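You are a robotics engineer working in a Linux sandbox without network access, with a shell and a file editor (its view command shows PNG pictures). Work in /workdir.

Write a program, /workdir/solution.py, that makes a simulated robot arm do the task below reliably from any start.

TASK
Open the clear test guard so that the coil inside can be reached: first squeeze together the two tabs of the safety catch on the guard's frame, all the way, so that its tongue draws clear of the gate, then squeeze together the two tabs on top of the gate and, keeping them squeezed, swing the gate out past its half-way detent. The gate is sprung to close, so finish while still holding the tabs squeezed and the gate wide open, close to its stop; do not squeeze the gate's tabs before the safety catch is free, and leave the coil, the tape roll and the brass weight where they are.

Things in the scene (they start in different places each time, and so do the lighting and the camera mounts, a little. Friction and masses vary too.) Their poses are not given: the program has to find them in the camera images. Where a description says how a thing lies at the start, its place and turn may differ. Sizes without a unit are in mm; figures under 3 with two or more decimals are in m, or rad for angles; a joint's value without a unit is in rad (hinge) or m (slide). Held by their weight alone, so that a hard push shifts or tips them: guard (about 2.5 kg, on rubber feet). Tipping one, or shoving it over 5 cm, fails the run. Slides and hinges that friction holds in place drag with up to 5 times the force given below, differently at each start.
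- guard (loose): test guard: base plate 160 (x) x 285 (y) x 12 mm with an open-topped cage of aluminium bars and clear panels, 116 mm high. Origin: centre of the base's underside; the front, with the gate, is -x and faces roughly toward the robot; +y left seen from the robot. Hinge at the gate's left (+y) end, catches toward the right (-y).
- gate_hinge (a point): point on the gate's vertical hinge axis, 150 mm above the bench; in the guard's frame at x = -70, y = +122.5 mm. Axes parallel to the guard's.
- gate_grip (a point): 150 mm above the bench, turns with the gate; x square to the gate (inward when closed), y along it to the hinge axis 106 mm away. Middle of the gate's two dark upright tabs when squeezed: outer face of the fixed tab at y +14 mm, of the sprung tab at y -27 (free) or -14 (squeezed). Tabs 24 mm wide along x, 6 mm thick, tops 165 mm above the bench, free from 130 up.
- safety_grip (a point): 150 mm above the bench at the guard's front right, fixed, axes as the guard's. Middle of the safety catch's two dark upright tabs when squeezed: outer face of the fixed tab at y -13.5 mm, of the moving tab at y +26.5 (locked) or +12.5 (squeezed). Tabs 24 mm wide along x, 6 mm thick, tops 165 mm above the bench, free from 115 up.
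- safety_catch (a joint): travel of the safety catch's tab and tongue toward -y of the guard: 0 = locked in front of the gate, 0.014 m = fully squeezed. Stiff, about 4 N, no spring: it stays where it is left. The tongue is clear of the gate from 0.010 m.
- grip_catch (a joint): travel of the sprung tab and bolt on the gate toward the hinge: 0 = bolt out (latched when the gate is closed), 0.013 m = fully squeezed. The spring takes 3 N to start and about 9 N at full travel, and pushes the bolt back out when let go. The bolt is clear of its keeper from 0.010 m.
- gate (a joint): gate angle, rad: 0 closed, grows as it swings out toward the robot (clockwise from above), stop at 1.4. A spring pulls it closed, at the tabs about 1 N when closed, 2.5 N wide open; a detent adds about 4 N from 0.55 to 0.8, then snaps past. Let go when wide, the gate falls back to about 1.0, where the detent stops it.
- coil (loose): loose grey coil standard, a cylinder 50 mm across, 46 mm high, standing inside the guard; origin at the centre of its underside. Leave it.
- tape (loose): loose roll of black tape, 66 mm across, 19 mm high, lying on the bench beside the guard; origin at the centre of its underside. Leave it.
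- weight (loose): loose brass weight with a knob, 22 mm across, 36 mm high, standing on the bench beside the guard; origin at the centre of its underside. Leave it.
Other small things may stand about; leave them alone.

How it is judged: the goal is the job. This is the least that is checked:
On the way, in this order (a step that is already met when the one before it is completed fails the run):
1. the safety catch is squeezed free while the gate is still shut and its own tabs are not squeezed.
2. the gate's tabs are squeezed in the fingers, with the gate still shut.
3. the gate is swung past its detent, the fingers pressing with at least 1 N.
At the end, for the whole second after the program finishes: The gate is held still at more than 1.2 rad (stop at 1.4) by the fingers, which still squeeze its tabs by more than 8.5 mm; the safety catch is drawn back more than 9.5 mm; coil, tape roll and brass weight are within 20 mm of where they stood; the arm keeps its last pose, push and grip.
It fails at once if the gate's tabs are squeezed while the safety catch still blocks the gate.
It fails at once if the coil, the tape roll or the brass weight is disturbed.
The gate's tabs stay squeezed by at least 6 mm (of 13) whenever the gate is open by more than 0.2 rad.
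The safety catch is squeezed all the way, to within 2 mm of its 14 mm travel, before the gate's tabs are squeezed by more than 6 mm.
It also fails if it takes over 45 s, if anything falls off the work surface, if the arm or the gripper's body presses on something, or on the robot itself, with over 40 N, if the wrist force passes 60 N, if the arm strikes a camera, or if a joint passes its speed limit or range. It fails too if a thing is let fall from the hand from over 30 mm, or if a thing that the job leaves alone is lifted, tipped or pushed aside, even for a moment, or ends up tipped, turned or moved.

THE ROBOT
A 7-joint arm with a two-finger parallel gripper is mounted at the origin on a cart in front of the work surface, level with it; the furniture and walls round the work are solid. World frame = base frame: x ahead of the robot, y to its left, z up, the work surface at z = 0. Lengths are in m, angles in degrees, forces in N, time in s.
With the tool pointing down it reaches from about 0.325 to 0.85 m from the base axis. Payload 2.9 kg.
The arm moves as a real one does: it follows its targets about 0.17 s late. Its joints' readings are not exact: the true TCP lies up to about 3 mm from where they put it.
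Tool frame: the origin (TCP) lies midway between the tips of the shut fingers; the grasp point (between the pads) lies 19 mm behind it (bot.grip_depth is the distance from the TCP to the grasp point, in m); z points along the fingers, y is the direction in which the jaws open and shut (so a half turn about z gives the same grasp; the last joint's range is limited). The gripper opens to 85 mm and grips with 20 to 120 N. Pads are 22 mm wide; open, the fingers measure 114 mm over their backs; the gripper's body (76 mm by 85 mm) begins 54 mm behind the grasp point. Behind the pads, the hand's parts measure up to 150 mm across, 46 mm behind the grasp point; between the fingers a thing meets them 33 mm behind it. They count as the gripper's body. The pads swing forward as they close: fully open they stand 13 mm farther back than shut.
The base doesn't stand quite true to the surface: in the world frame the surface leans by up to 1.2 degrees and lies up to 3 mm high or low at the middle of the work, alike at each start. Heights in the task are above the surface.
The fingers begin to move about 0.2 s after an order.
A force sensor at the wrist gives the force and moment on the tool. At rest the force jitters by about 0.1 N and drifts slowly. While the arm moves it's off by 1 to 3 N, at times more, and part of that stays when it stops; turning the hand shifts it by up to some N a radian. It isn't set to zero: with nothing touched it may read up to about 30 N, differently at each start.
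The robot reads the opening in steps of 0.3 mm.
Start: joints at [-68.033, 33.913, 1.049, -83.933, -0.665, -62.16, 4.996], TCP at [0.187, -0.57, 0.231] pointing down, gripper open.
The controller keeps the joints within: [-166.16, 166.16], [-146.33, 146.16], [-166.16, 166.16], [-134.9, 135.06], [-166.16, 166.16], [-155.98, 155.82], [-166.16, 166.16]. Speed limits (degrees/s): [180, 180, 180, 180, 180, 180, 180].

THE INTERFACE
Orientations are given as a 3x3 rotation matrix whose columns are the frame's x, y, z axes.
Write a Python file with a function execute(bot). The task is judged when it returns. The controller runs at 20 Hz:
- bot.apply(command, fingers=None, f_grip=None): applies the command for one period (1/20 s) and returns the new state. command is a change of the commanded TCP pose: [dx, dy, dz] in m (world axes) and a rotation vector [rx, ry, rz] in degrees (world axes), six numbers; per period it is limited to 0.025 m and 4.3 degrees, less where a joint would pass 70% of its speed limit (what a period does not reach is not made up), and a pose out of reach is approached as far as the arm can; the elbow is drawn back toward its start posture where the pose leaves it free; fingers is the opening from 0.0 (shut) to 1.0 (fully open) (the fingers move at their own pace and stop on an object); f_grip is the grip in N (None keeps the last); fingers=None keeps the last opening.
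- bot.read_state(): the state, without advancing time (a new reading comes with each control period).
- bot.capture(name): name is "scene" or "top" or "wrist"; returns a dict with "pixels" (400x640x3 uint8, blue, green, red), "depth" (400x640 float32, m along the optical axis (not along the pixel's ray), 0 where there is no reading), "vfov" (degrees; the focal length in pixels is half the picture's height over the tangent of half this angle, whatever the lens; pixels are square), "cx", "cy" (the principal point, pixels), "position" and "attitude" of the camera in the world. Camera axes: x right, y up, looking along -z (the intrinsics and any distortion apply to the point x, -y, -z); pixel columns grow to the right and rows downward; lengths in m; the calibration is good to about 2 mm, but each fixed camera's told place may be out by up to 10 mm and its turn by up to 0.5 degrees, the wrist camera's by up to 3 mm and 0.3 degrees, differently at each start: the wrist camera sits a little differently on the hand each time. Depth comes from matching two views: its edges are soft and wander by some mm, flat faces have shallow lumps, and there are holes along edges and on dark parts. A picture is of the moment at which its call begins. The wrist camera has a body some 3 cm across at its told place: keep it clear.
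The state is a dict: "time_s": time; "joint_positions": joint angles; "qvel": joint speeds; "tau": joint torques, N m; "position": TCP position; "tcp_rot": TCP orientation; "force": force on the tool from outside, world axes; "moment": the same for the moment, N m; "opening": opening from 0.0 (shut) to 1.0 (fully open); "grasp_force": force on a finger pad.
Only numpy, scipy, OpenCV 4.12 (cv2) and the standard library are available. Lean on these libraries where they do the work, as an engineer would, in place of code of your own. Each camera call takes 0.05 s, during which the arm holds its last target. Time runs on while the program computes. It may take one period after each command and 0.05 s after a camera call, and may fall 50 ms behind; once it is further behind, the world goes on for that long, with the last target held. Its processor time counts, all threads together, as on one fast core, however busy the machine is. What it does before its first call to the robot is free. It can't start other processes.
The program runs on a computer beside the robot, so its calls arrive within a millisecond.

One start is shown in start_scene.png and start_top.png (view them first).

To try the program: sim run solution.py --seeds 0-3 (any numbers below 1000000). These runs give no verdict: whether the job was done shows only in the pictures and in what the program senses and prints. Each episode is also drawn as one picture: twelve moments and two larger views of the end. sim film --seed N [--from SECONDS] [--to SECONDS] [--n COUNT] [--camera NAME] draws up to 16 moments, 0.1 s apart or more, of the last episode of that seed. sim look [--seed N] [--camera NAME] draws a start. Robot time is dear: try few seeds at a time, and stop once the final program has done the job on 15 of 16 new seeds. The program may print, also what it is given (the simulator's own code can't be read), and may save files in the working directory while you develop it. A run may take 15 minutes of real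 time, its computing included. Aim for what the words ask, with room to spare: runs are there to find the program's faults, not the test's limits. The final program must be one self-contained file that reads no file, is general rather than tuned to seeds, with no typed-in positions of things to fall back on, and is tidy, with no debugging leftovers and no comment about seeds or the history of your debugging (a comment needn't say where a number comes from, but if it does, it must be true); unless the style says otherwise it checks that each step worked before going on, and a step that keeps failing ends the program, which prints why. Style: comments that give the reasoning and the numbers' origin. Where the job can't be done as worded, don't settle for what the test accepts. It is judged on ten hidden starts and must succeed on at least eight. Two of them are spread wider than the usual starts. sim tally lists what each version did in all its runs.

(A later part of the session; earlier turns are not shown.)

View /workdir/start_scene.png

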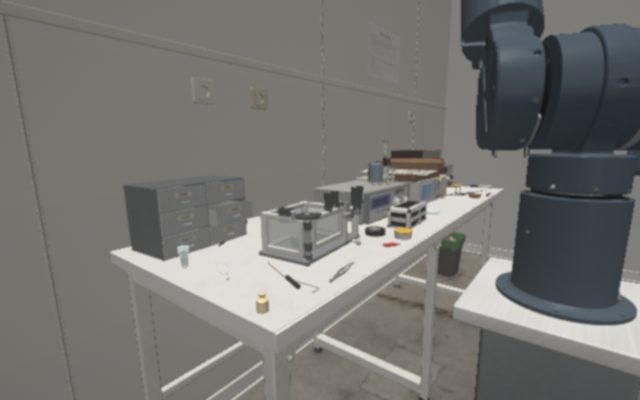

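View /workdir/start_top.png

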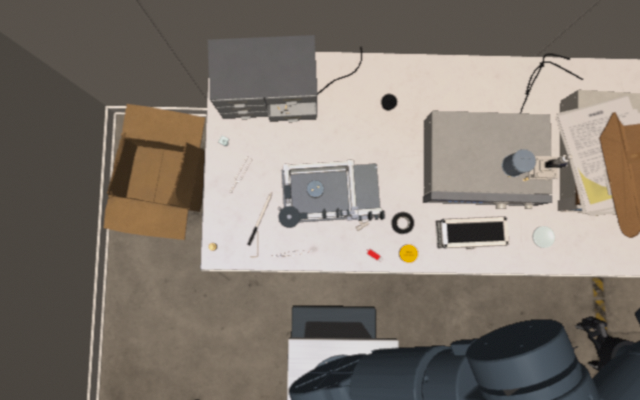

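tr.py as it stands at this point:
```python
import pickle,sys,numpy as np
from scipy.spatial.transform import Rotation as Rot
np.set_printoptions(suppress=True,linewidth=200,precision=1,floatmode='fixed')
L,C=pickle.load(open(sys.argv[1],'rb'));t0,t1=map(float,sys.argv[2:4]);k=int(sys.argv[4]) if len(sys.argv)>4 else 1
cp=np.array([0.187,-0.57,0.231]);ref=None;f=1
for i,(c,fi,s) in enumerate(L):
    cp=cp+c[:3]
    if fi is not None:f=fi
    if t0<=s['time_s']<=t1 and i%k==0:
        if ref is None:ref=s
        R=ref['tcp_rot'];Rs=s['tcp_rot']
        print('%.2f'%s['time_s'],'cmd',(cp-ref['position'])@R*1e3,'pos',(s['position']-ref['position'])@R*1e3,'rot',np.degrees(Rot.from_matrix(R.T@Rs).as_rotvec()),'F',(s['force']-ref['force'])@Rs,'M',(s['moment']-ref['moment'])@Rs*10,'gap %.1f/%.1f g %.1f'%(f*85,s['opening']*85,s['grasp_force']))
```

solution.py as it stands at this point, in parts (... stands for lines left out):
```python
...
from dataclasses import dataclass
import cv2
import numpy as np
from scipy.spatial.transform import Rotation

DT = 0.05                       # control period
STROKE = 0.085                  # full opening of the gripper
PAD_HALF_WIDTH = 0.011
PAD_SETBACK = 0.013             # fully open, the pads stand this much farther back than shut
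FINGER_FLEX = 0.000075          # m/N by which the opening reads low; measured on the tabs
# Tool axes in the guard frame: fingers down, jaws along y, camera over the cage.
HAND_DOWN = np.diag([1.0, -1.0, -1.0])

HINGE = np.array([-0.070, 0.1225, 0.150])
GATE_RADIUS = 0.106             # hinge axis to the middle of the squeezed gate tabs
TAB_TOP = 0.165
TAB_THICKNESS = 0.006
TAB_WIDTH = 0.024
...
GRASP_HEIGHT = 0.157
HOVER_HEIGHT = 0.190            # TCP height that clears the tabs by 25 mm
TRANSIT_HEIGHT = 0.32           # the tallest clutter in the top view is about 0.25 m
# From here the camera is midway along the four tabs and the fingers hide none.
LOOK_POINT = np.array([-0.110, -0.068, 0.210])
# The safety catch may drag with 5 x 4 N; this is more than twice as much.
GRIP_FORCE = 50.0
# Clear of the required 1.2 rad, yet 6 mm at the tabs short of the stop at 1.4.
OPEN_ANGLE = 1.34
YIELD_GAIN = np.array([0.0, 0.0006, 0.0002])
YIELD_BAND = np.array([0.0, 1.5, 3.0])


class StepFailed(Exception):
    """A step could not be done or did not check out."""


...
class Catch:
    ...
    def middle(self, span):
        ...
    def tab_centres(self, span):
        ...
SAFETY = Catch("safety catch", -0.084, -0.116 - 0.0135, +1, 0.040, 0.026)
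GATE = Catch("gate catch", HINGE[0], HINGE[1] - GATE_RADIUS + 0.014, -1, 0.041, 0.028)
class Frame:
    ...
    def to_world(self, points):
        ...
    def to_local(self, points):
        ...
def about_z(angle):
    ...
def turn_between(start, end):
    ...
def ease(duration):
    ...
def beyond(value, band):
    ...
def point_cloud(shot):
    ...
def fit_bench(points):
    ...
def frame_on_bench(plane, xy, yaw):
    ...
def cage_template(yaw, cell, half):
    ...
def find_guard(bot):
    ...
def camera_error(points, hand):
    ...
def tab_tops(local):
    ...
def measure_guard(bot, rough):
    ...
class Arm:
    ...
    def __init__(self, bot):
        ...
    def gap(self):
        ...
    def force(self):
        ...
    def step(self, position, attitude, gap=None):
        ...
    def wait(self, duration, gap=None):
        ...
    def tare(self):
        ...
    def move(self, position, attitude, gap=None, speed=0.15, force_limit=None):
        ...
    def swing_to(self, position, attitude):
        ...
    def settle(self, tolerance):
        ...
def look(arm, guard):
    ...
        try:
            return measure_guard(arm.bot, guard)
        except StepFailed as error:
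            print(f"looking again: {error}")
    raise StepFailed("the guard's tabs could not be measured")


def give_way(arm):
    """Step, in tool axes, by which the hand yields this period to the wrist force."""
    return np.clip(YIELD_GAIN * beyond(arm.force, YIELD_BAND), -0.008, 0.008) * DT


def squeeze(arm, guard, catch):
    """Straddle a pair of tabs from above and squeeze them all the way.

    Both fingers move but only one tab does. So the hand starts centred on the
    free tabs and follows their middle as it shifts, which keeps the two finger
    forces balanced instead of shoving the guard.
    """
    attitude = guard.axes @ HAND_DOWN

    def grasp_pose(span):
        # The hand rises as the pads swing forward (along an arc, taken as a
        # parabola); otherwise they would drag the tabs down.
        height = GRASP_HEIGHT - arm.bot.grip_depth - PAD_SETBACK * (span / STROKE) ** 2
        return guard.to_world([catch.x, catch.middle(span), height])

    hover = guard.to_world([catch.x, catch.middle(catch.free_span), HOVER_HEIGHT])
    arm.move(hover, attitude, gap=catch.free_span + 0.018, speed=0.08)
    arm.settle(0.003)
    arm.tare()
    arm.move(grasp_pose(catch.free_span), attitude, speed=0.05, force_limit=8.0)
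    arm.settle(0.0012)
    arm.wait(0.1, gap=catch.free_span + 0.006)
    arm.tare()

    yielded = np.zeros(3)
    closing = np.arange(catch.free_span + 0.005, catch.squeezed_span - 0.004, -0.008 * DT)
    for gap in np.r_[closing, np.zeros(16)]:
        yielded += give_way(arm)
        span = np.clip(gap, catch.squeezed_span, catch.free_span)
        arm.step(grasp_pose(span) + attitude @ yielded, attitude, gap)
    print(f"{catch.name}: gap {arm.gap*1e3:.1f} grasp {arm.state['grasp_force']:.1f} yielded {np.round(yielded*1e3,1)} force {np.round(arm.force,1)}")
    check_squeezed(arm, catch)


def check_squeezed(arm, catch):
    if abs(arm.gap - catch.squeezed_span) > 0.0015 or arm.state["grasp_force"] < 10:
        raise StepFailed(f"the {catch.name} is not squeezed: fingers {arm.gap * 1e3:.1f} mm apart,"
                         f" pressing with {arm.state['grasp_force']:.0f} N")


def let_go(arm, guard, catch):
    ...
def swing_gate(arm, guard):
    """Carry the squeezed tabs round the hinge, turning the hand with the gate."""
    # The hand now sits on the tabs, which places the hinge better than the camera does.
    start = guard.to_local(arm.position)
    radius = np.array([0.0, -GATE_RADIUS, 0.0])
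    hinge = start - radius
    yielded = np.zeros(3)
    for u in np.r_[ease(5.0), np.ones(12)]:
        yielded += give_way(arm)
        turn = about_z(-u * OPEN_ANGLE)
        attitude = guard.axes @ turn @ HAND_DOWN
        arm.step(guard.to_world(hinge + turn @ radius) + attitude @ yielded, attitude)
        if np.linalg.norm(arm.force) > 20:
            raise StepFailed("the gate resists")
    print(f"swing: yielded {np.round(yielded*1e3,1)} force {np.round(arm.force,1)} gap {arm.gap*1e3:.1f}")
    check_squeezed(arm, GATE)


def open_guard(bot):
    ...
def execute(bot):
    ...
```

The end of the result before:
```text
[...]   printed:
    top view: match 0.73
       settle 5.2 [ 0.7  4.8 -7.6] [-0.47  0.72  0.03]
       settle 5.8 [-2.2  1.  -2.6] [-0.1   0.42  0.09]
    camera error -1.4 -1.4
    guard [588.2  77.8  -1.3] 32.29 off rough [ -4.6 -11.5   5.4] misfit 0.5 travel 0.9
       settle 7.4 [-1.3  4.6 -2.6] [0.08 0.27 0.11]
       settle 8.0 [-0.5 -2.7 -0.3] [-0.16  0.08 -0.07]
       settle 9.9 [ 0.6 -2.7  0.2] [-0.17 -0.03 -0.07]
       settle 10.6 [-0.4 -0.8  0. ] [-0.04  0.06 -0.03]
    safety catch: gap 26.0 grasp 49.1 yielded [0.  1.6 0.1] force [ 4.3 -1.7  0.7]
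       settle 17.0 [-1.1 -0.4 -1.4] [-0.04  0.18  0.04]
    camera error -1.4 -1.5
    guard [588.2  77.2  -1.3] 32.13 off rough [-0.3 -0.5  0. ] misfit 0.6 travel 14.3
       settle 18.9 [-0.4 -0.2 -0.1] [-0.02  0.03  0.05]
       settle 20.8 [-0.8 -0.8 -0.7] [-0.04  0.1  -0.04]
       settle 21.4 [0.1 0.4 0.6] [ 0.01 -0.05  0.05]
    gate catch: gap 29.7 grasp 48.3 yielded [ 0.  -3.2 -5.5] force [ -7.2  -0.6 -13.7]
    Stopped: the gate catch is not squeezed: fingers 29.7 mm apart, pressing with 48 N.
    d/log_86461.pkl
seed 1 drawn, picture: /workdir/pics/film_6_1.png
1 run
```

```bash
cd /workdir; python3 tr.py d/log_86461.pkl 10.6 15.5 3; echo;  python3 tr.py d/log_86461.pkl 21.4 28 2; python3 - <<'E'
import pickle,cv2
L,C=pickle.load(open('d/log_86461.pkl','rb'))
cv2.imwrite('m.png',cv2.resize(C[-3][1]['pixels'][120:380,160:560],None,fx=4,fy=4,interpolation=cv2.INTER_CUBIC))
E
```

View /workdir/m.png

```text
10.62 cmd [0.2 0.2 0.0] pos [0.0 0.0 0.0] rot [0.0 0.0 0.0] F [0.0 0.0 0.0] M [0.0 0.0 0.0] gap 46.0/58.0 g 0.0
10.77 cmd [0.2 0.2 0.0] pos [ 0.2  0.3 -0.1] rot [-0.0  0.0  0.0] F [-0.2  0.1  0.1] M [-0.1 -0.0  0.0] gap 46.0/58.0 g 0.0
10.92 cmd [0.2 0.2 0.0] pos [ 0.3  0.4 -0.1] rot [-0.0  0.0  0.0] F [-0.1  0.0 -0.0] M [-0.0  0.0 -0.0] gap 45.0/46.0 g 0.0
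11.07 cmd [0.2 0.2 0.0] pos [ 0.4  0.5 -0.2] rot [-0.0  0.1  0.0] F [-0.1  0.0 -0.1] M [-0.1 -0.0  0.0] gap 43.8/46.0 g 0.0
11.22 cmd [0.2 0.2 0.0] pos [ 0.4  0.6 -0.2] rot [-0.0  0.1  0.0] F [-0.1  0.0 -0.1] M [-0.1 -0.1  0.1] gap 42.6/44.3 g 0.0
11.37 cmd [0.2 0.2 0.0] pos [ 0.5  0.6 -0.2] rot [-0.0  0.1  0.0] F [-0.1  0.1  0.0] M [-0.0 -0.0  0.0] gap 41.4/43.0 g 0.0
11.52 cmd [0.2 0.2 0.0] pos [ 0.5  0.6 -0.2] rot [-0.1  0.1  0.0] F [-0.1  0.2 -0.1] M [-0.0 -0.1  0.0] gap 40.2/41.9 g 0.0
11.67 cmd [ 0.2  0.7 -0.1] pos [ 0.6  0.7 -0.2] rot [-0.1  0.1  0.0] F [-0.3  0.2  0.1] M [ 0.0 -0.0  0.1] gap 39.0/40.6 g 0.0
11.82 cmd [ 0.2  1.3 -0.3] pos [ 0.8  1.2 -0.4] rot [-0.1  0.1  0.0] F [-0.3  0.1  0.1] M [-0.1 -0.0  0.0] gap 37.8/39.5 g 0.0
11.97 cmd [ 0.2  1.9 -0.4] pos [ 0.9  1.6 -0.5] rot [-0.1  0.1  0.0] F [-1.9 -0.6 -1.6] M [ 2.8 -3.6  0.9] gap 36.6/38.4 g 6.9
12.12 cmd [ 0.2  2.5 -0.6] pos [ 0.9  2.2 -0.7] rot [-0.1  0.1 -0.0] F [-0.9  2.2  1.3] M [-3.1 -1.1  1.1] gap 35.4/37.1 g 8.3
12.27 cmd [ 0.2  3.3 -0.7] pos [ 0.9  2.7 -0.9] rot [-0.1  0.0 -0.1] F [-1.0  4.2  2.8] M [-7.2 -1.2  1.5] gap 34.2/36.0 g 9.4
12.42 cmd [ 0.2  4.2 -0.9] pos [ 0.9  3.3 -1.0] rot [-0.1  0.0 -0.1] F [-1.7  6.2  4.2] M [-10.8  -2.2   1.7] gap 33.0/34.9 g 10.3
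12.57 cmd [ 0.2  5.2 -1.0] pos [ 0.9  3.9 -1.1] rot [-0.1 -0.0 -0.1] F [-2.6  6.9  4.2] M [-12.4  -4.2   2.0] gap 31.8/33.6 g 10.7
12.72 cmd [ 0.2  6.3 -1.1] pos [ 0.9  4.5 -1.3] rot [-0.1 -0.1 -0.2] F [-4.1  7.5  3.8] M [-14.1  -6.6   2.3] gap 30.6/32.5 g 11.1
12.87 cmd [ 0.2  7.5 -1.2] pos [ 1.0  4.9 -1.4] rot [-0.1 -0.1 -0.2] F [-4.9  7.4  3.3] M [-14.1  -8.4   2.5] gap 29.4/31.2 g 11.1
13.02 cmd [ 0.2  8.5 -1.3] pos [ 0.9  5.6 -1.5] rot [-0.1 -0.1 -0.2] F [-4.1  4.3  1.9] M [-8.2 -6.2  2.3] gap 28.2/30.1 g 9.4
13.17 cmd [ 0.2  9.3 -1.4] pos [ 0.9  6.3 -1.5] rot [-0.1 -0.1 -0.3] F [-3.8  2.3  1.1] M [-5.1 -5.6  2.1] gap 27.0/28.8 g 8.5
13.32 cmd [ 0.2  9.8 -1.5] pos [ 0.9  6.9 -1.6] rot [ 0.0 -0.1 -0.2] F [-2.4 -1.2 -0.2] M [ 1.3 -3.6  1.4] gap 25.8/27.7 g 6.7
13.47 cmd [ 0.2  9.7 -1.5] pos [ 0.9  7.6 -1.6] rot [ 0.1 -0.0 -0.1] F [ 0.2 -5.8 -0.3] M [11.3  1.2  0.5] gap 24.6/26.3 g 4.4
13.62 cmd [ 0.2  9.3 -1.5] pos [ 0.8  8.1 -1.7] rot [ 0.1  0.0 -0.0] F [ 0.9 -5.5 -0.4] M [11.4  2.4  0.9] gap 23.4/25.3 g 8.3
13.77 cmd [ 0.2  8.9 -1.5] pos [ 0.8  8.4 -1.8] rot [ 0.1  0.0 -0.0] F [ 1.1 -3.7 -0.9] M [10.4  2.3  1.4] gap 22.2/24.2 g 21.6
13.92 cmd [ 0.2  8.8 -1.5] pos [ 0.8  8.7 -1.9] rot [ 0.0  0.0 -0.0] F [ 1.2 -1.7 -1.1] M [9.1 2.6 1.4] gap 0.0/23.4 g 35.3
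14.07 cmd [ 0.2  8.8 -1.5] pos [ 0.8  9.1 -2.0] rot [ 0.0  0.0 -0.0] F [ 0.7  1.4 -1.4] M [6.2 1.7 1.4] gap 0.0/22.3 g 50.3
14.22 cmd [ 0.2  8.8 -1.5] pos [ 0.8  9.1 -2.0] rot [ 0.0  0.0 -0.0] F [ 1.1  1.1 -0.9] M [6.6 2.3 1.4] gap 0.0/22.3 g 50.1
14.37 cmd [ 0.2  8.8 -1.5] pos [ 0.8  9.1 -2.0] rot [0.0 0.0 0.0] F [ 1.4  0.6 -1.0] M [7.5 2.9 1.4] gap 0.0/22.3 g 50.0
14.52 cmd [ 0.2  8.8 -1.5] pos [ 0.8  9.1 -2.0] rot [-0.0  0.1  0.0] F [ 3.8 -1.5  0.5] M [11.8  7.9  1.0] gap 0.0/22.3 g 49.2
14.67 cmd [ 0.2  8.8 -1.5] pos [ 0.8  9.1 -2.0] rot [-0.0  0.1 -0.0] F [ 5.0 -2.3  1.2] M [13.7 10.0  1.0] gap 58.0/22.3 g 49.1
14.82 cmd [ 0.2  8.8 -1.5] pos [ 0.1  8.5 -1.6] rot [ 0.0 -0.0 -0.0] F [-0.9  0.4  0.7] M [-0.4 -0.5  0.0] gap 58.0/28.2 g 0.0
14.97 cmd [ 0.2  8.8 -1.5] pos [-0.8 10.2 -2.2] rot [-0.1 -0.0  0.1] F [-0.2 -0.3 -0.1] M [ 0.2  0.2 -0.0] gap 58.0/50.3 g 0.0
15.12 cmd [ 0.2  8.8 -1.5] pos [-1.0 10.5 -2.3] rot [-0.1 -0.0  0.1] F [-0.7  0.2 -0.0] M [-0.2 -0.1  0.0] gap 58.0/58.0 g 0.0
15.27 cmd [ 0.2  8.8 -4.6] pos [-1.1 10.6 -2.3] rot [-0.1 -0.0  0.1] F [-0.6  0.2  0.0] M [-0.2 -0.2  0.1] gap 58.0/58.0 g 0.0
15.42 cmd [  0.2   8.8 -18.6] pos [-1.9  9.8 -2.4] rot [ 0.0 -0.2  0.1] F [ 0.4  0.9 -0.5] M [-0.5  0.5  0.1] gap 58.0/58.0 g 0.0

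21.48 cmd [ 0.6 -0.3 -0.1] pos [0.0 0.0 0.0] rot [0.0 0.0 0.0] F [0.0 0.0 0.0] M [0.0 0.0 0.0] gap 47.0/59.1 g 0.0
21.58 cmd [ 0.6 -0.3 -0.1] pos [-0.1  0.1 -0.0] rot [-0.0  0.0  0.0] F [ 0.0  0.2 -0.0] M [-0.1 -0.1 -0.1] gap 47.0/59.1 g 0.0
21.68 cmd [ 0.6 -0.3 -0.1] pos [ 0.2 -0.5 -0.1] rot [ 0.0  0.0 -0.1] F [ 0.1 -0.0 -0.1] M [ 0.0  0.1 -0.1] gap 47.0/53.2 g 0.0
21.78 cmd [ 0.6 -0.3 -0.1] pos [ 0.2 -0.6 -0.0] rot [ 0.0  0.0 -0.1] F [-0.1 -0.0  0.1] M [ 0.0 -0.1 -0.0] gap 46.0/47.0 g 0.0
21.88 cmd [ 0.6 -0.3 -0.1] pos [ 0.1 -0.5 -0.1] rot [-0.0  0.0 -0.1] F [-0.0 -0.0 -0.1] M [-0.1 -0.0 -0.0] gap 45.2/47.0 g 0.0
21.98 cmd [ 0.6 -0.3 -0.1] pos [ 0.0 -0.5 -0.1] rot [-0.0  0.0 -0.0] F [-0.1 -0.1  0.0] M [-0.0 -0.1 -0.1] gap 44.4/46.0 g 0.0
22.08 cmd [ 0.6 -0.3 -0.1] pos [-0.0 -0.4 -0.1] rot [-0.0  0.0 -0.0] F [-0.1 -0.1  0.0] M [-0.1 -0.0 -0.1] gap 43.6/45.1 g 0.0
22.18 cmd [ 0.6 -0.3 -0.1] pos [-0.1 -0.4 -0.2] rot [-0.0  0.0 -0.0] F [-0.0 -0.1 -0.1] M [-0.0  0.0 -0.0] gap 42.8/44.3 g 0.0
22.28 cmd [ 0.6 -0.3 -0.1] pos [-0.1 -0.4 -0.2] rot [-0.0  0.0 -0.0] F [-0.1  0.0  0.0] M [-0.0  0.0 -0.1] gap 42.0/43.5 g 0.0
22.38 cmd [ 0.6 -0.3 -0.1] pos [-0.1 -0.4 -0.2] rot [-0.0  0.0 -0.0] F [-0.2  0.1 -0.0] M [-0.1 -0.0 -0.1] gap 41.2/42.7 g 0.0
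22.48 cmd [ 0.6 -0.6 -0.1] pos [-0.2 -0.4 -0.2] rot [-0.0  0.0 -0.0] F [ 0.0  0.1 -0.0] M [-0.1 -0.1 -0.0] gap 40.4/41.9 g 0.0
22.58 cmd [ 0.6 -1.0 -0.3] pos [-0.2 -0.5 -0.2] rot [-0.0  0.0 -0.0] F [-0.1  0.0 -0.1] M [-0.1 -0.1 -0.1] gap 39.6/41.1 g 0.0
22.68 cmd [ 0.6 -1.4 -0.4] pos [-0.1 -0.8 -0.3] rot [-0.0  0.0 -0.1] F [-0.5  0.2 -0.6] M [-1.0 -0.7 -0.0] gap 38.8/40.6 g 2.7
22.78 cmd [ 0.6 -1.8 -0.5] pos [-0.0 -1.2 -0.4] rot [-0.0  0.0 -0.1] F [-1.0 -0.3 -2.2] M [-0.0 -1.9 -0.1] gap 38.0/39.8 g 3.3
22.88 cmd [ 0.6 -2.2 -0.6] pos [ 0.1 -1.5 -0.4] rot [-0.0 -0.0 -0.1] F [-1.5 -0.9 -3.8] M [ 1.1 -3.0 -0.3] gap 37.2/39.0 g 3.9
22.98 cmd [ 0.6 -2.6 -0.7] pos [ 0.2 -1.9 -0.5] rot [-0.0 -0.0 -0.2] F [-2.1 -1.3 -5.5] M [ 2.2 -4.0 -0.4] gap 36.4/38.2 g 4.5
23.08 cmd [ 0.6 -3.0 -0.9] pos [ 0.2 -2.3 -0.6] rot [-0.0 -0.0 -0.2] F [-2.5 -2.1 -7.0] M [ 3.1 -4.8 -0.5] gap 35.6/37.4 g 5.1
23.18 cmd [ 0.6 -3.4 -1.1] pos [ 0.3 -2.6 -0.7] rot [-0.0 -0.0 -0.2] F [-3.2 -2.4 -8.4] M [ 4.2 -6.0 -0.6] gap 34.8/36.5 g 5.7
23.28 cmd [ 0.6 -3.9 -1.3] pos [ 0.4 -3.0 -0.7] rot [-0.0 -0.0 -0.2] F [-3.6 -2.9 -9.7] M [ 4.7 -6.8 -0.6] gap 34.0/35.7 g 6.3
23.38 cmd [ 0.6 -4.4 -1.5] pos [ 0.5 -3.4 -0.8] rot [-0.0 -0.0 -0.3] F [ -4.2  -3.0 -11.1] M [ 5.3 -7.9 -1.0] gap 33.2/34.9 g 6.8
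23.48 cmd [ 0.6 -4.9 -1.8] pos [ 0.5 -3.8 -0.9] rot [-0.0 -0.0 -0.3] F [ -4.7  -3.3 -12.0] M [ 5.6 -8.9 -1.0] gap 32.4/34.1 g 7.2
23.58 cmd [ 0.6 -5.4 -2.0] pos [ 0.6 -4.2 -0.9] rot [-0.0 -0.0 -0.3] F [ -5.2  -3.7 -12.1] M [  5.8 -10.0  -1.1] gap 31.6/33.3 g 7.7
23.68 cmd [ 0.6 -5.9 -2.3] pos [ 0.7 -4.6 -1.0] rot [-0.0 -0.1 -0.3] F [ -5.7  -3.7 -13.5] M [  6.2 -11.0  -1.4] gap 30.8/32.5 g 8.1
23.78 cmd [ 0.6 -6.5 -2.6] pos [ 0.8 -4.9 -1.0] rot [-0.0 -0.1 -0.3] F [ -6.3  -3.6 -14.1] M [  6.1 -11.9  -1.5] gap 30.0/31.7 g 8.5
23.88 cmd [ 0.6 -7.0 -2.9] pos [ 0.8 -5.3 -1.1] rot [-0.0 -0.1 -0.3] F [ -6.4  -3.5 -14.4] M [  5.9 -12.8  -1.4] gap 29.2/30.9 g 8.8
23.98 cmd [ 0.6 -7.5 -3.2] pos [ 0.9 -5.7 -1.1] rot [-0.0 -0.1 -0.3] F [ -7.0  -3.7 -15.3] M [  6.2 -13.9  -1.7] gap 28.4/30.1 g 9.2
24.08 cmd [ 0.6 -7.9 -3.5] pos [ 1.0 -6.1 -1.2] rot [-0.1 -0.1 -0.3] F [ -7.8  -3.6 -15.8] M [  6.3 -14.8  -1.8] gap 27.6/29.6 g 9.6
24.18 cmd [ 0.6 -8.0 -3.8] pos [ 1.0 -6.5 -1.2] rot [-0.1 -0.1 -0.3] F [ -8.3  -4.1 -17.0] M [  7.1 -15.7  -1.9] gap 26.8/28.8 g 10.1
24.28 cmd [ 0.6 -8.2 -4.1] pos [ 1.1 -6.9 -1.3] rot [-0.0 -0.1 -0.3] F [ -8.8  -5.1 -18.6] M [  9.2 -16.8  -2.2] gap 26.0/27.9 g 11.0
24.38 cmd [ 0.6 -8.4 -4.4] pos [ 1.1 -7.1 -1.3] rot [-0.0 -0.1 -0.3] F [ -9.2  -6.0 -19.7] M [  9.1 -17.4  -2.3] gap 25.2/27.1 g 21.2
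24.48 cmd [ 0.6 -8.7 -4.7] pos [ 1.2 -7.2 -1.4] rot [-0.1 -0.1 -0.4] F [ -9.4  -6.3 -20.6] M [  7.6 -18.1  -2.3] gap 24.4/26.9 g 34.7
24.58 cmd [ 0.6 -9.0 -5.1] pos [ 1.2 -7.3 -1.5] rot [-0.1 -0.1 -0.3] F [ -9.7  -6.4 -21.2] M [  6.0 -18.8  -2.6] gap 0.0/26.3 g 47.8
24.68 cmd [ 0.6 -9.3 -5.4] pos [ 1.2 -7.3 -1.5] rot [-0.1 -0.1 -0.4] F [ -9.7  -5.6 -20.5] M [  4.4 -18.7  -2.4] gap 0.0/26.3 g 47.9
24.78 cmd [ 0.6 -9.5 -5.8] pos [ 1.2 -7.4 -1.5] rot [-0.1 -0.1 -0.3] F [ -9.7  -4.7 -19.4] M [  2.7 -18.5  -2.7] gap 0.0/26.3 g 47.9
24.88 cmd [ 0.6 -9.7 -6.1] pos [ 1.2 -7.4 -1.5] rot [-0.1 -0.1 -0.4] F [ -9.7  -3.7 -18.5] M [  1.1 -18.5  -2.4] gap 0.0/26.1 g 48.0
24.98 cmd [ 0.6 -9.8 -6.4] pos [ 1.2 -7.4 -1.5] rot [-0.1 -0.1 -0.3] F [ -9.7  -3.1 -17.6] M [ -0.1 -18.5  -2.7] gap 0.0/26.1 g 48.0
25.08 cmd [ 0.6 -9.9 -6.7] pos [ 1.2 -7.4 -1.6] rot [-0.1 -0.1 -0.3] F [ -8.8  -2.3 -16.7] M [ -1.8 -17.2  -2.6] gap 0.0/26.1 g 48.1
25.18 cmd [  0.6 -10.0  -6.9] pos [ 0.9 -7.5 -1.6] rot [-0.1 -0.2 -0.3] F [ -7.4  -0.8 -14.1] M [ -5.8 -13.6  -1.9] gap 0.0/26.1 g 48.3
25.28 cmd [  0.6 -10.0  -7.2] pos [ 0.9 -7.5 -1.6] rot [-0.1 -0.2 -0.3] F [ -7.2  -0.5 -13.8] M [ -6.0 -13.5  -1.8] gap 0.0/26.1 g 48.3
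25.38 cmd [  0.6 -10.0  -7.2] pos [ 0.9 -7.5 -1.7] rot [-0.1 -0.2 -0.3] F [-6.6  0.8 -4.9] M [-10.2 -12.5  -1.4] gap 0.0/26.1 g 48.8
25.48 cmd [  0.6 -10.0  -7.2] pos [ 0.9 -7.5 -1.7] rot [-0.1 -0.2 -0.3] F [-6.6  1.1 -3.2] M [-10.8 -12.4  -1.4] gap 0.0/26.1 g 48.9
25.58 cmd [  0.6 -10.0  -7.2] pos [ 0.9 -7.5 -1.7] rot [-0.1 -0.2 -0.3] F [-6.5  1.0 -3.3] M [-10.9 -12.4  -1.4] gap 0.0/26.1 g 48.9
25.68 cmd [  0.6 -10.0  -7.2] pos [ 0.9 -7.5 -1.7] rot [-0.1 -0.2 -0.3] F [-6.6  1.1 -3.4] M [-10.8 -12.4  -1.4] gap 0.0/26.1 g 48.9
25.78 cmd [  0.6 -10.0  -7.2] pos [ 0.9 -7.5 -1.7] rot [-0.1 -0.2 -0.3] F [-6.5  1.0 -3.5] M [-10.8 -12.5  -1.4] gap 0.0/26.1 g 48.9
25.88 cmd [  0.6 -10.0  -7.2] pos [ 0.9 -7.5 -1.7] rot [-0.1 -0.2 -0.3] F [-6.5  1.1 -3.3] M [-10.8 -12.4  -1.4] gap 0.0/26.1 g 48.9
25.98 cmd [  0.6 -10.0  -7.2] pos [ 0.9 -7.5 -1.7] rot [-0.1 -0.2 -0.3] F [-6.5  1.0 -3.3] M [-10.8 -12.3  -1.5] gap 0.0/26.1 g 48.9
26.08 cmd [  0.6 -10.0  -7.2] pos [ 0.9 -7.5 -1.7] rot [-0.1 -0.2 -0.3] F [-6.6  1.0 -3.4] M [-10.9 -12.4  -1.5] gap 0.0/26.1 g 48.9
26.18 cmd [  0.6 -10.0  -7.2] pos [ 0.9 -7.5 -1.7] rot [-0.1 -0.2 -0.3] F [-6.5  1.0 -3.3] M [-10.7 -12.4  -1.5] gap 0.0/26.1 g 48.9
26.28 cmd [  0.6 -10.0  -7.2] pos [ 0.9 -7.5 -1.7] rot [-0.1 -0.2 -0.3] F [-6.5  1.0 -3.4] M [-10.8 -12.4  -1.4] gap 0.0/26.1 g 48.9
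```

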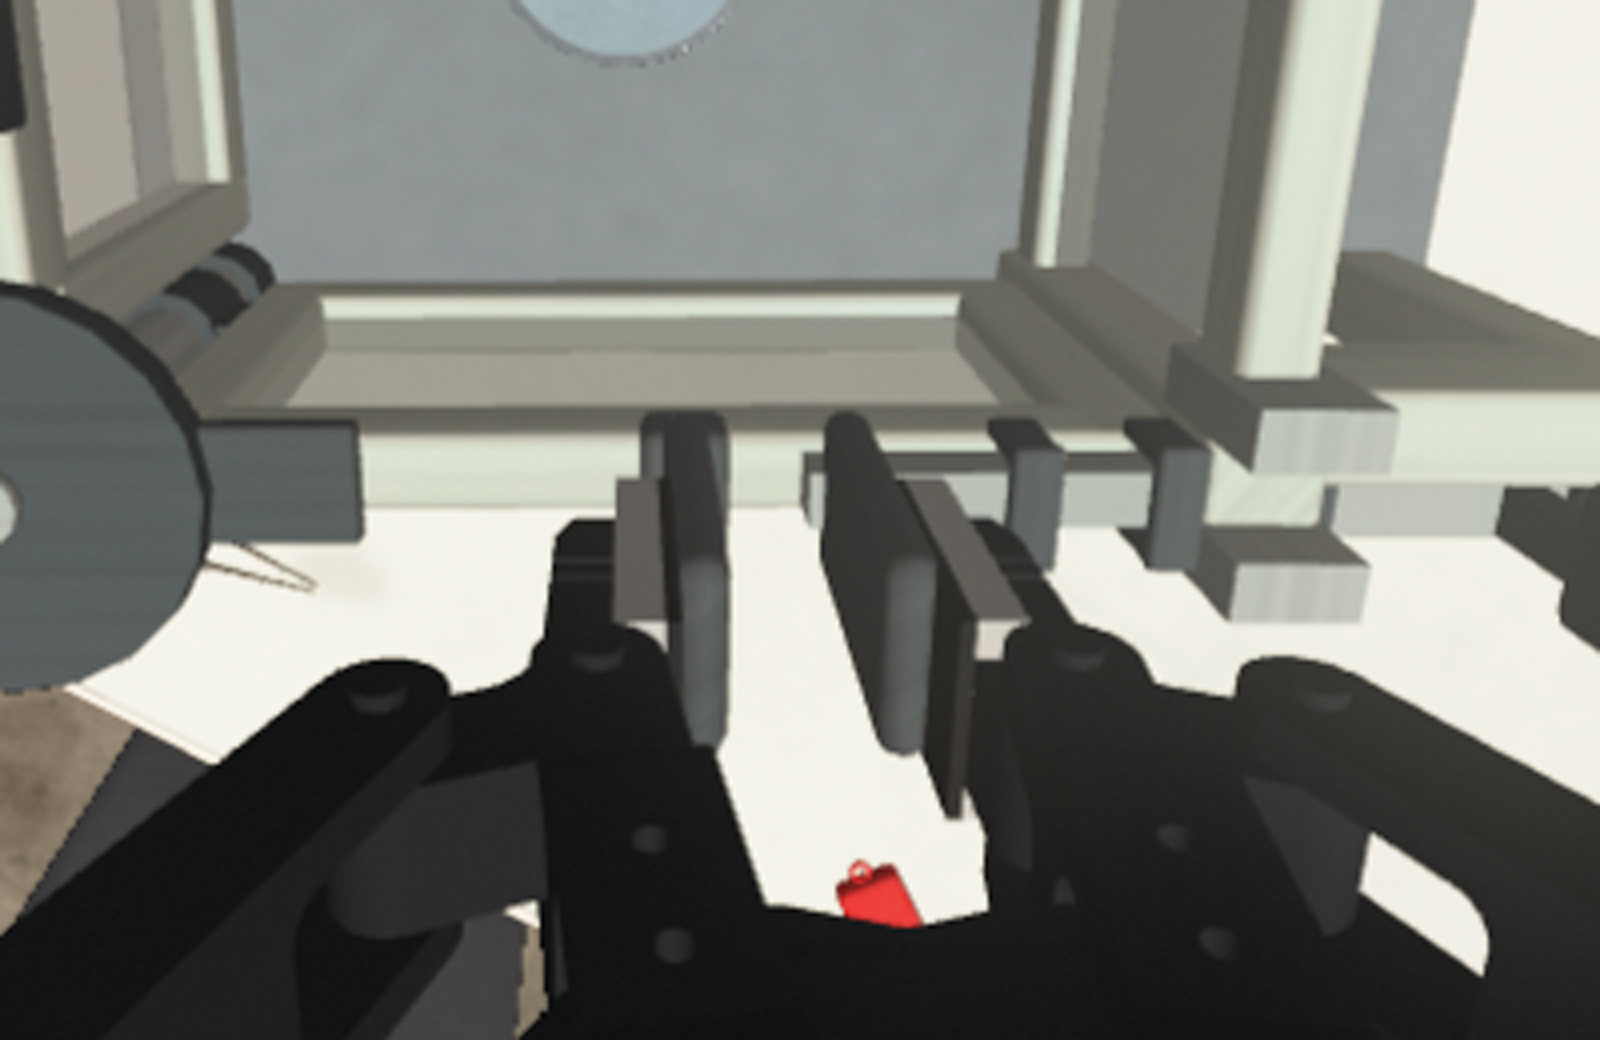

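```bash
cd /workdir; python3 - <<'E'
s=open('solution.py').read()
s=s.replace("FINGER_FLEX = 0.000075          # m/N by which the opening reads low; measured on the tabs","FINGER_FLEX = 0.00004           # m/N by which the opening reads low; measured on the gate's tabs")
s=s.replace('''    if abs(arm.gap - catch.squeezed_span) > 0.0015 or arm.state["grasp_force"] < 10:''','''    if not -0.005 < arm.gap - catch.squeezed_span < 0.0015 or arm.state["grasp_force"] < 10:''')
s=s.replace('''        yielded += give_way(arm)
        span =''','''        yielded = np.clip(yielded + give_way(arm, [0.0004, 0.0006, 0.0002]), -SQUEEZE_PLAY, SQUEEZE_PLAY)
        span =''')
s=s.replace("yielded += give_way(arm)","yielded += give_way(arm, [0.0, 0.0006, 0.0003])")
s=s.replace("def give_way(arm):","def give_way(arm, gains):").replace("YIELD_GAIN * beyond","gains * beyond")
s=s.replace('''YIELD_GAIN = np.array([0.0, 0.0006, 0.0002])
YIELD_BAND = np.array([0.0, 1.5, 3.0])''','''SQUEEZE_PLAY = np.array([0.002, 0.005, 0.002])
YIELD_BAND = np.array([1.5, 1.5, 3.0])''')
s=s.replace('start = guard.to_local(arm.position)\n    radius','start = guard.to_local(arm.state["position"])\n    radius')
s=s.replace("if np.linalg.norm(arm.force) > 20:","if np.linalg.norm(arm.force[:2]) > 22 or abs(arm.force[2]) > 40:")
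open('solution.py','w').write(s)
E
cat solution.py wrap_tail.py > dev.py; sim run dev.py --seeds 1;  python3 tr.py d/log_86461.pkl 21.4 35 3
```

```text
seed 1: ran (33.33 s, 0.28 s of it while the program computed)
  peaks (forces smoothed over 0.04 s; joint_speed as a share of its limit): {'wrist_N': 25.89, 'joint_speed': 0.18}
  printed:
    top view: match 0.73
       settle 5.2 [ 0.7  4.8 -7.6] [-0.47  0.72  0.03]
       settle 5.8 [-2.2  1.  -2.6] [-0.1   0.42  0.09]
    camera error -1.4 -1.4
    guard [588.2  77.8  -1.3] 32.29 off rough [ -4.6 -11.5   5.4] misfit 0.5 travel 0.9
       settle 7.4 [-1.3  4.6 -2.6] [0.08 0.27 0.11]
       settle 8.0 [-0.5 -2.7 -0.3] [-0.16  0.08 -0.07]
       settle 9.9 [ 0.6 -2.7  0.2] [-0.17 -0.03 -0.07]
       settle 10.6 [-0.4 -0.8  0. ] [-0.04  0.06 -0.03]
    safety catch: gap 24.3 grasp 49.3 yielded [0.4 1.8 0.1] force [ 5.6 -0.7  1.5]
       settle 17.0 [-1.2 -0.4 -1.4] [-0.04  0.18  0.04]
    camera error -1.4 -1.5
    guard [588.2  77.1  -1.3] 32.11 off rough [-0.4 -0.6  0. ] misfit 0.7 travel 14.3
       settle 18.9 [-0.4 -0.2 -0.1] [-0.02  0.03  0.05]
       settle 20.8 [-0.8 -0.8 -0.7] [-0.04  0.1  -0.04]
       settle 21.4 [0.1 0.4 0.6] [ 0.01 -0.05  0.05]
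    gate catch: gap 28.0 grasp 47.8 yielded [-2.  -3.6 -2. ] force [ -5.7  -1.8 -20.6]
    swing: yielded [0.  0.3 0.9] force [ 2.6  5.  -0.6] gap 28.1
    d/log_86461.pkl
seed 1 drawn, picture: /workdir/pics/film_7_1.png
1 run
21.43 cmd [ 0.6 -0.2 -0.1] pos [0.0 0.0 0.0] rot [0.0 0.0 0.0] F [0.0 0.0 0.0] M [0.0 0.0 0.0] gap 59.0/59.1 g 0.0
21.58 cmd [ 0.6 -0.2 -0.1] pos [-0.1  0.1 -0.0] rot [-0.0  0.0  0.0] F [0.1 0.1 0.1] M [ 0.1 -0.1  0.0] gap 47.0/59.1 g 0.0
21.73 cmd [ 0.6 -0.2 -0.1] pos [ 0.1 -0.5 -0.1] rot [ 0.0  0.0 -0.0] F [ 0.1  0.0 -0.1] M [0.1 0.1 0.1] gap 47.0/47.6 g 0.0
21.88 cmd [ 0.6 -0.2 -0.1] pos [ 0.1 -0.5 -0.1] rot [-0.0  0.0 -0.1] F [ 0.1 -0.0  0.1] M [-0.0 -0.0  0.1] gap 45.2/47.0 g 0.0
22.03 cmd [ 0.6 -0.2 -0.1] pos [-0.1 -0.4 -0.1] rot [-0.0  0.0 -0.0] F [ 0.0 -0.1  0.2] M [-0.0 -0.0 -0.0] gap 44.0/45.7 g 0.0
22.18 cmd [ 0.6 -0.2 -0.1] pos [-0.1 -0.3 -0.1] rot [-0.0  0.0 -0.0] F [ 0.1 -0.1  0.1] M [0.0 0.0 0.1] gap 42.8/44.3 g 0.0
22.33 cmd [ 0.6 -0.2 -0.1] pos [-0.2 -0.3 -0.2] rot [-0.0  0.0 -0.0] F [-0.0 -0.0  0.1] M [ 0.0 -0.0  0.0] gap 41.6/43.3 g 0.0
22.48 cmd [ 0.6 -0.5 -0.1] pos [-0.3 -0.3 -0.2] rot [-0.0  0.0 -0.0] F [0.1 0.0 0.1] M [-0.0 -0.0  0.1] gap 40.4/41.9 g 0.0
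22.63 cmd [ 0.6 -1.1 -0.3] pos [-0.2 -0.6 -0.2] rot [-0.0  0.0 -0.0] F [-0.4  0.2 -0.0] M [-0.7 -0.6  0.2] gap 39.2/40.8 g 1.2
22.78 cmd [ 0.6 -1.7 -0.5] pos [-0.1 -1.1 -0.4] rot [-0.0  0.0 -0.1] F [-1.0 -0.7 -2.3] M [ 0.8 -2.0  0.0] gap 38.0/39.8 g 3.5
22.93 cmd [ 0.5 -2.3 -0.7] pos [ 0.0 -1.7 -0.5] rot [-0.0 -0.0 -0.1] F [-1.6 -1.5 -4.8] M [ 2.6 -3.5 -0.3] gap 36.8/38.4 g 4.4
23.08 cmd [ 0.5 -2.9 -0.9] pos [ 0.2 -2.3 -0.6] rot [-0.0 -0.0 -0.2] F [-2.5 -2.5 -7.2] M [ 4.0 -4.9 -0.4] gap 35.6/37.4 g 5.3
23.23 cmd [ 0.4 -3.6 -1.2] pos [ 0.3 -2.8 -0.7] rot [-0.0 -0.0 -0.2] F [-3.2 -2.9 -9.2] M [ 5.1 -6.4 -0.5] gap 34.4/36.3 g 6.2
23.38 cmd [ 0.3 -4.4 -1.5] pos [ 0.4 -3.4 -0.8] rot [-0.0 -0.0 -0.2] F [ -4.1  -3.3 -11.0] M [ 6.0 -7.8 -0.8] gap 33.2/34.9 g 6.9
23.53 cmd [ 0.1 -5.2 -1.9] pos [ 0.5 -4.0 -0.9] rot [-0.0 -0.0 -0.3] F [ -4.8  -3.7 -11.5] M [ 6.4 -9.3 -1.0] gap 32.0/33.9 g 7.6
23.68 cmd [-0.1 -6.0 -2.3] pos [ 0.6 -4.5 -1.0] rot [-0.0 -0.1 -0.3] F [ -5.4  -4.0 -12.8] M [  6.7 -10.6  -1.2] gap 30.8/32.5 g 8.2
23.83 cmd [-0.3 -6.9 -2.8] pos [ 0.7 -5.1 -1.1] rot [-0.0 -0.1 -0.3] F [ -6.3  -3.9 -14.6] M [  7.2 -12.1  -1.4] gap 29.6/31.4 g 8.9
23.98 cmd [-0.7 -7.7 -3.3] pos [ 0.8 -5.7 -1.2] rot [-0.0 -0.1 -0.3] F [ -6.8  -4.3 -15.4] M [  7.4 -13.5  -1.7] gap 28.4/30.4 g 9.5
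24.13 cmd [-1.0 -8.2 -3.7] pos [ 0.9 -6.3 -1.3] rot [-0.0 -0.1 -0.3] F [ -7.8  -4.3 -16.2] M [  7.7 -14.7  -1.8] gap 27.2/29.0 g 10.1
24.28 cmd [-1.4 -8.5 -3.7] pos [ 0.9 -6.8 -1.3] rot [-0.0 -0.1 -0.3] F [ -8.3  -5.8 -18.2] M [ 10.5 -15.7  -2.0] gap 26.0/27.9 g 11.3
24.43 cmd [-1.5 -8.9 -3.7] pos [ 1.0 -7.1 -1.4] rot [-0.0 -0.1 -0.3] F [ -8.7  -6.8 -19.5] M [  9.5 -16.4  -2.1] gap 24.8/27.1 g 28.1
24.58 cmd [-1.5 -9.4 -3.7] pos [ 0.8 -7.3 -1.5] rot [-0.1 -0.1 -0.3] F [ -7.1  -6.2 -23.3] M [  5.9 -13.5  -1.6] gap 0.0/26.3 g 47.7
24.73 cmd [-1.5 -9.8 -3.7] pos [ 0.8 -7.3 -1.5] rot [-0.1 -0.1 -0.3] F [ -6.6  -4.7 -22.7] M [  3.1 -12.6  -1.2] gap 0.0/26.3 g 47.7
24.88 cmd [ -1.5 -10.0  -3.7] pos [ 0.7 -7.4 -1.5] rot [-0.1 -0.1 -0.3] F [ -6.5  -3.2 -22.0] M [  0.6 -11.8  -1.1] gap 0.0/26.1 g 47.7
25.03 cmd [ -1.5 -10.2  -3.7] pos [ 0.7 -7.4 -1.5] rot [-0.1 -0.1 -0.3] F [ -6.0  -2.4 -21.3] M [ -1.1 -11.1  -1.0] gap 0.0/26.1 g 47.8
25.18 cmd [ -1.5 -10.3  -3.7] pos [ 0.6 -7.4 -1.5] rot [-0.1 -0.1 -0.3] F [ -5.9  -1.9 -20.8] M [ -1.9 -10.8  -1.1] gap 0.0/26.1 g 47.8
25.33 cmd [ 0.8 -7.3 -1.2] pos [ 0.6 -7.4 -1.5] rot [-0.2 -0.1 -0.3] F [ -5.7  -1.6 -20.4] M [ -2.4 -10.5  -1.0] gap 0.0/26.1 g 47.8
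25.48 cmd [ 0.3 -7.4 -2.0] pos [ 0.6 -7.4 -1.5] rot [-0.2 -0.1 -0.3] F [ -5.8  -1.6 -20.3] M [ -2.4 -10.5  -1.0] gap 0.0/26.1 g 47.9
25.63 cmd [-0.9 -7.4 -2.8] pos [ 0.6 -7.4 -1.5] rot [-0.2 -0.1 -0.2] F [ -6.1  -1.6 -20.8] M [ -2.3 -10.9  -1.7] gap 0.0/26.1 g 48.0
25.78 cmd [-2.6 -7.5 -3.6] pos [ 0.1 -7.4 -1.5] rot [-0.1 -0.1  0.3] F [ -5.2  -3.7 -19.1] M [ 0.4 -9.0 -4.3] gap 0.0/26.1 g 49.0
25.93 cmd [-5.0 -7.9 -4.3] pos [-1.1 -7.3 -1.5] rot [-0.0 -0.1  1.2] F [ -5.4  -8.3 -17.9] M [ 8.9 -9.0 -6.8] gap 0.0/26.1 g 50.9
26.08 cmd [-7.8 -8.7 -4.9] pos [-2.7 -7.4 -1.6] rot [ 0.0 -0.2  2.3] F [ -7.0  -6.6 -13.2] M [  6.2 -11.9  -9.0] gap 0.0/26.1 g 50.4
26.23 cmd [-11.3  -9.4  -5.4] pos [-6.2 -7.6 -1.6] rot [-0.0 -0.3  3.9] F [ -5.8  -4.1 -17.3] M [ 1.7 -8.2 -7.4] gap 0.0/26.1 g 49.6
26.38 cmd [-15.2 -10.1  -5.8] pos [-10.4  -8.1  -1.7] rot [ 0.0 -0.4  6.0] F [-3.4  0.3 -3.7] M [-10.1  -2.2  -4.5] gap 0.0/26.1 g 48.9
26.53 cmd [-19.5 -10.8  -5.8] pos [-14.9  -8.8  -1.9] rot [-0.0 -0.4  8.4] F [-2.1  4.2  6.8] M [-18.3  -0.2  -3.3] gap 0.0/26.1 g 49.5
26.68 cmd [-24.3 -11.7  -5.4] pos [-19.2 -11.1  -3.1] rot [ 0.1 -0.2 11.1] F [ 3.9  2.3 19.0] M [-17.8   5.5   2.7] gap 0.0/26.1 g 50.6
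26.83 cmd [-29.5 -13.0  -4.7] pos [-24.5 -12.1  -4.5] rot [ 0.1 -0.1 13.6] F [ 1.5  1.3 18.6] M [-14.5  -1.3   0.4] gap 0.0/26.1 g 50.2
26.98 cmd [-34.8 -14.8  -4.0] pos [-29.6 -13.8  -4.5] rot [ 0.1 -0.1 16.5] F [ 1.0  0.0 18.2] M [-11.4  -2.8  -0.4] gap 0.0/26.1 g 50.6
27.13 cmd [-40.3 -17.0  -3.3] pos [-34.9 -15.5  -4.1] rot [ 0.1 -0.1 19.5] F [-0.4 -0.6 16.3] M [-7.9 -4.6 -2.1] gap 0.0/26.1 g 50.7
27.28 cmd [-45.9 -19.6  -2.7] pos [-40.4 -17.6  -3.6] rot [ 0.1 -0.0 22.7] F [-2.1 -1.8 14.7] M [-5.0 -6.2 -3.7] gap 0.0/26.1 g 50.8
27.43 cmd [-51.5 -22.6  -2.2] pos [-45.9 -20.3  -3.2] rot [ 0.1 -0.0 26.0] F [-2.7 -2.1 13.3] M [-3.6 -6.4 -4.6] gap 0.0/26.1 g 50.6
27.58 cmd [-57.0 -26.1  -1.8] pos [-51.4 -23.3  -2.8] rot [ 0.1 -0.0 29.4] F [-3.3 -2.3 11.4] M [-2.8 -6.8 -5.3] gap 0.0/26.1 g 50.5
27.73 cmd [-62.4 -30.0  -1.4] pos [-56.8 -26.6  -2.6] rot [ 0.1 -0.0 32.9] F [-4.0 -1.7  8.8] M [-3.2 -7.8 -6.2] gap 0.0/26.1 g 50.9
27.88 cmd [-67.5 -34.1  -1.2] pos [-61.7 -30.1  -2.6] rot [ 0.1  0.0 36.4] F [-2.7 -1.2  8.1] M [-4.0 -5.2 -8.4] gap 0.0/26.1 g 51.1
28.03 cmd [-72.3 -38.6  -1.0] pos [-66.3 -34.2  -2.4] rot [ 0.1  0.1 40.0] F [-2.4 -2.1  7.6] M [-3.5 -5.2 -8.4] gap 0.0/26.1 g 51.7
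28.18 cmd [-76.8 -43.3  -0.8] pos [-71.4 -38.7  -2.3] rot [ 0.1  0.1 43.6] F [-4.0 -1.6  5.8] M [-4.0 -7.1 -8.1] gap 0.0/26.1 g 51.7
28.33 cmd [-80.8 -48.1  -0.7] pos [-76.1 -43.5  -2.2] rot [ 0.1  0.0 47.2] F [-3.9 -0.7  4.3] M [-4.8 -8.5 -7.8] gap 0.0/26.1 g 51.6
28.48 cmd [-84.5 -52.9  -0.6] pos [-80.3 -48.4  -2.1] rot [ 0.1  0.0 50.7] F [-4.9 -0.6  3.6] M [-5.6 -9.7 -7.5] gap 0.0/26.1 g 51.5
28.63 cmd [-87.7 -57.8  -0.6] pos [-84.2 -53.3  -2.1] rot [ 0.1 -0.0 54.0] F [-5.7  0.2  3.4] M [ -6.4 -10.6  -7.0] gap 0.0/26.1 g 51.3
28.78 cmd [-90.6 -62.5  -0.6] pos [-87.6 -58.3  -2.0] rot [ 0.1 -0.0 57.3] F [-5.6  0.0  2.3] M [ -7.1 -11.2  -6.8] gap 0.0/26.1 g 51.1
28.93 cmd [-92.9 -67.1  -0.6] pos [-90.2 -62.8  -2.1] rot [ 0.1  0.0 60.2] F [-4.8  0.8  3.9] M [-8.5 -8.8 -8.1] gap 0.0/26.1 g 51.3
29.08 cmd [-94.9 -71.4  -0.6] pos [-92.6 -67.4  -2.1] rot [ 0.1  0.0 63.0] F [-4.4  1.2  4.1] M [-8.8 -8.7 -8.1] gap 0.0/26.1 g 51.1
29.23 cmd [-96.6 -75.3  -0.5] pos [-94.6 -71.7  -2.0] rot [ 0.1  0.0 65.7] F [-4.8  1.1  4.5] M [-8.8 -8.3 -8.0] gap 0.0/26.1 g 51.2
29.38 cmd [-97.9 -78.9  -0.4] pos [-96.1 -75.7  -1.9] rot [ 0.1  0.0 68.1] F [-5.2  0.6  3.9] M [-8.4 -9.1 -8.5] gap 0.0/26.1 g 51.5
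29.53 cmd [-98.9 -82.0  -0.4] pos [-97.3 -79.1  -1.7] rot [ 0.1  0.1 70.2] F [-4.5  0.6  2.1] M [-8.4 -8.4 -8.4] gap 0.0/26.1 g 51.6
29.68 cmd [-99.7 -84.6  -0.4] pos [-98.4 -82.3  -1.7] rot [ 0.1  0.1 72.0] F [-4.6  0.6  2.8] M [-8.5 -8.5 -8.5] gap 0.0/26.1 g 51.5
29.83 cmd [-100.3  -86.7   -0.4] pos [-99.2 -85.0  -1.7] rot [ 0.1  0.1 73.5] F [-4.7  1.0  2.8] M [-8.9 -8.5 -8.5] gap 0.0/26.1 g 51.5
29.98 cmd [-100.7  -88.1   -0.4] pos [-99.8 -87.0  -1.8] rot [ 0.2  0.1 74.8] F [-5.4 -0.8  5.5] M [-6.5 -9.8 -9.3] gap 0.0/26.1 g 52.2
30.13 cmd [-100.9  -89.0   -0.2] pos [-100.5  -88.1   -1.9] rot [ 0.2  0.1 76.0] F [-5.4 -2.1 10.1] M [-5.1 -9.8 -9.2] gap 0.0/26.1 g 52.8
30.28 cmd [-100.9  -89.4    0.1] pos [-101.8  -88.3   -1.9] rot [ 0.2  0.2 77.0] F [-3.3 -0.4 11.2] M [-9.2 -6.3 -7.4] gap 0.0/26.1 g 52.5
30.43 cmd [-101.0  -89.3    0.3] pos [-101.9  -89.1   -1.6] rot [ 0.0  0.1 76.9] F [ 0.8  7.7 -4.6] M [-22.5   0.2  -3.0] gap 0.0/26.1 g 49.3
30.58 cmd [-101.7  -89.2    0.1] pos [-102.0  -89.5   -1.5] rot [-0.0  0.1 77.0] F [ 2.2  9.0 -7.7] M [-24.8   2.8  -1.1] gap 0.0/26.1 g 49.0
30.73 cmd [-102.3  -89.0   -0.0] pos [-102.0  -89.5   -1.6] rot [ 0.0  0.2 77.0] F [ 2.4  7.0 -3.4] M [-22.0   3.2  -0.9] gap 0.0/26.1 g 49.9
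30.88 cmd [-102.7  -88.9   -0.0] pos [-102.1  -89.5   -1.6] rot [ 0.0  0.2 77.0] F [ 2.8  5.0 -0.6] M [-19.2   3.6  -0.7] gap 0.0/26.1 g 50.6
31.03 cmd [-102.7  -88.9   -0.0] pos [-102.1  -89.5   -1.6] rot [ 0.1  0.2 76.9] F [2.9 4.1 0.1] M [-17.6   3.6  -0.2] gap 0.0/26.1 g 51.0
31.18 cmd [-102.7  -88.9   -0.0] pos [-102.1  -89.1   -1.4] rot [ 0.1  0.2 76.8] F [ 1.8  4.8 -8.3] M [-17.2   2.1  -1.3] gap 0.0/26.1 g 50.8
31.33 cmd [-102.7  -88.9   -0.0] pos [-102.1  -89.0   -1.4] rot [ 0.1  0.2 76.8] F [ 0.9  4.4 -8.9] M [-16.2   0.7  -2.2] gap 0.0/26.1 g 51.0
31.48 cmd [-102.7  -88.9   -0.0] pos [-102.1  -89.0   -1.4] rot [ 0.1  0.2 76.8] F [ 0.8  4.3 -8.8] M [-16.2   0.6  -2.3] gap 0.0/26.1 g 51.1
31.63 cmd [-102.7  -88.9   -0.0] pos [-102.1  -89.0   -1.4] rot [ 0.1  0.2 76.8] F [ 0.9  4.2 -8.7] M [-16.0   0.6  -2.2] gap 0.0/26.1 g 51.1
31.78 cmd [-102.7  -88.9   -0.0] pos [-102.1  -89.0   -1.4] rot [ 0.1  0.2 76.8] F [ 0.8  4.1 -8.6] M [-15.9   0.6  -2.3] gap 0.0/26.1 g 51.1
```

View /workdir/pics/film_7_1.png

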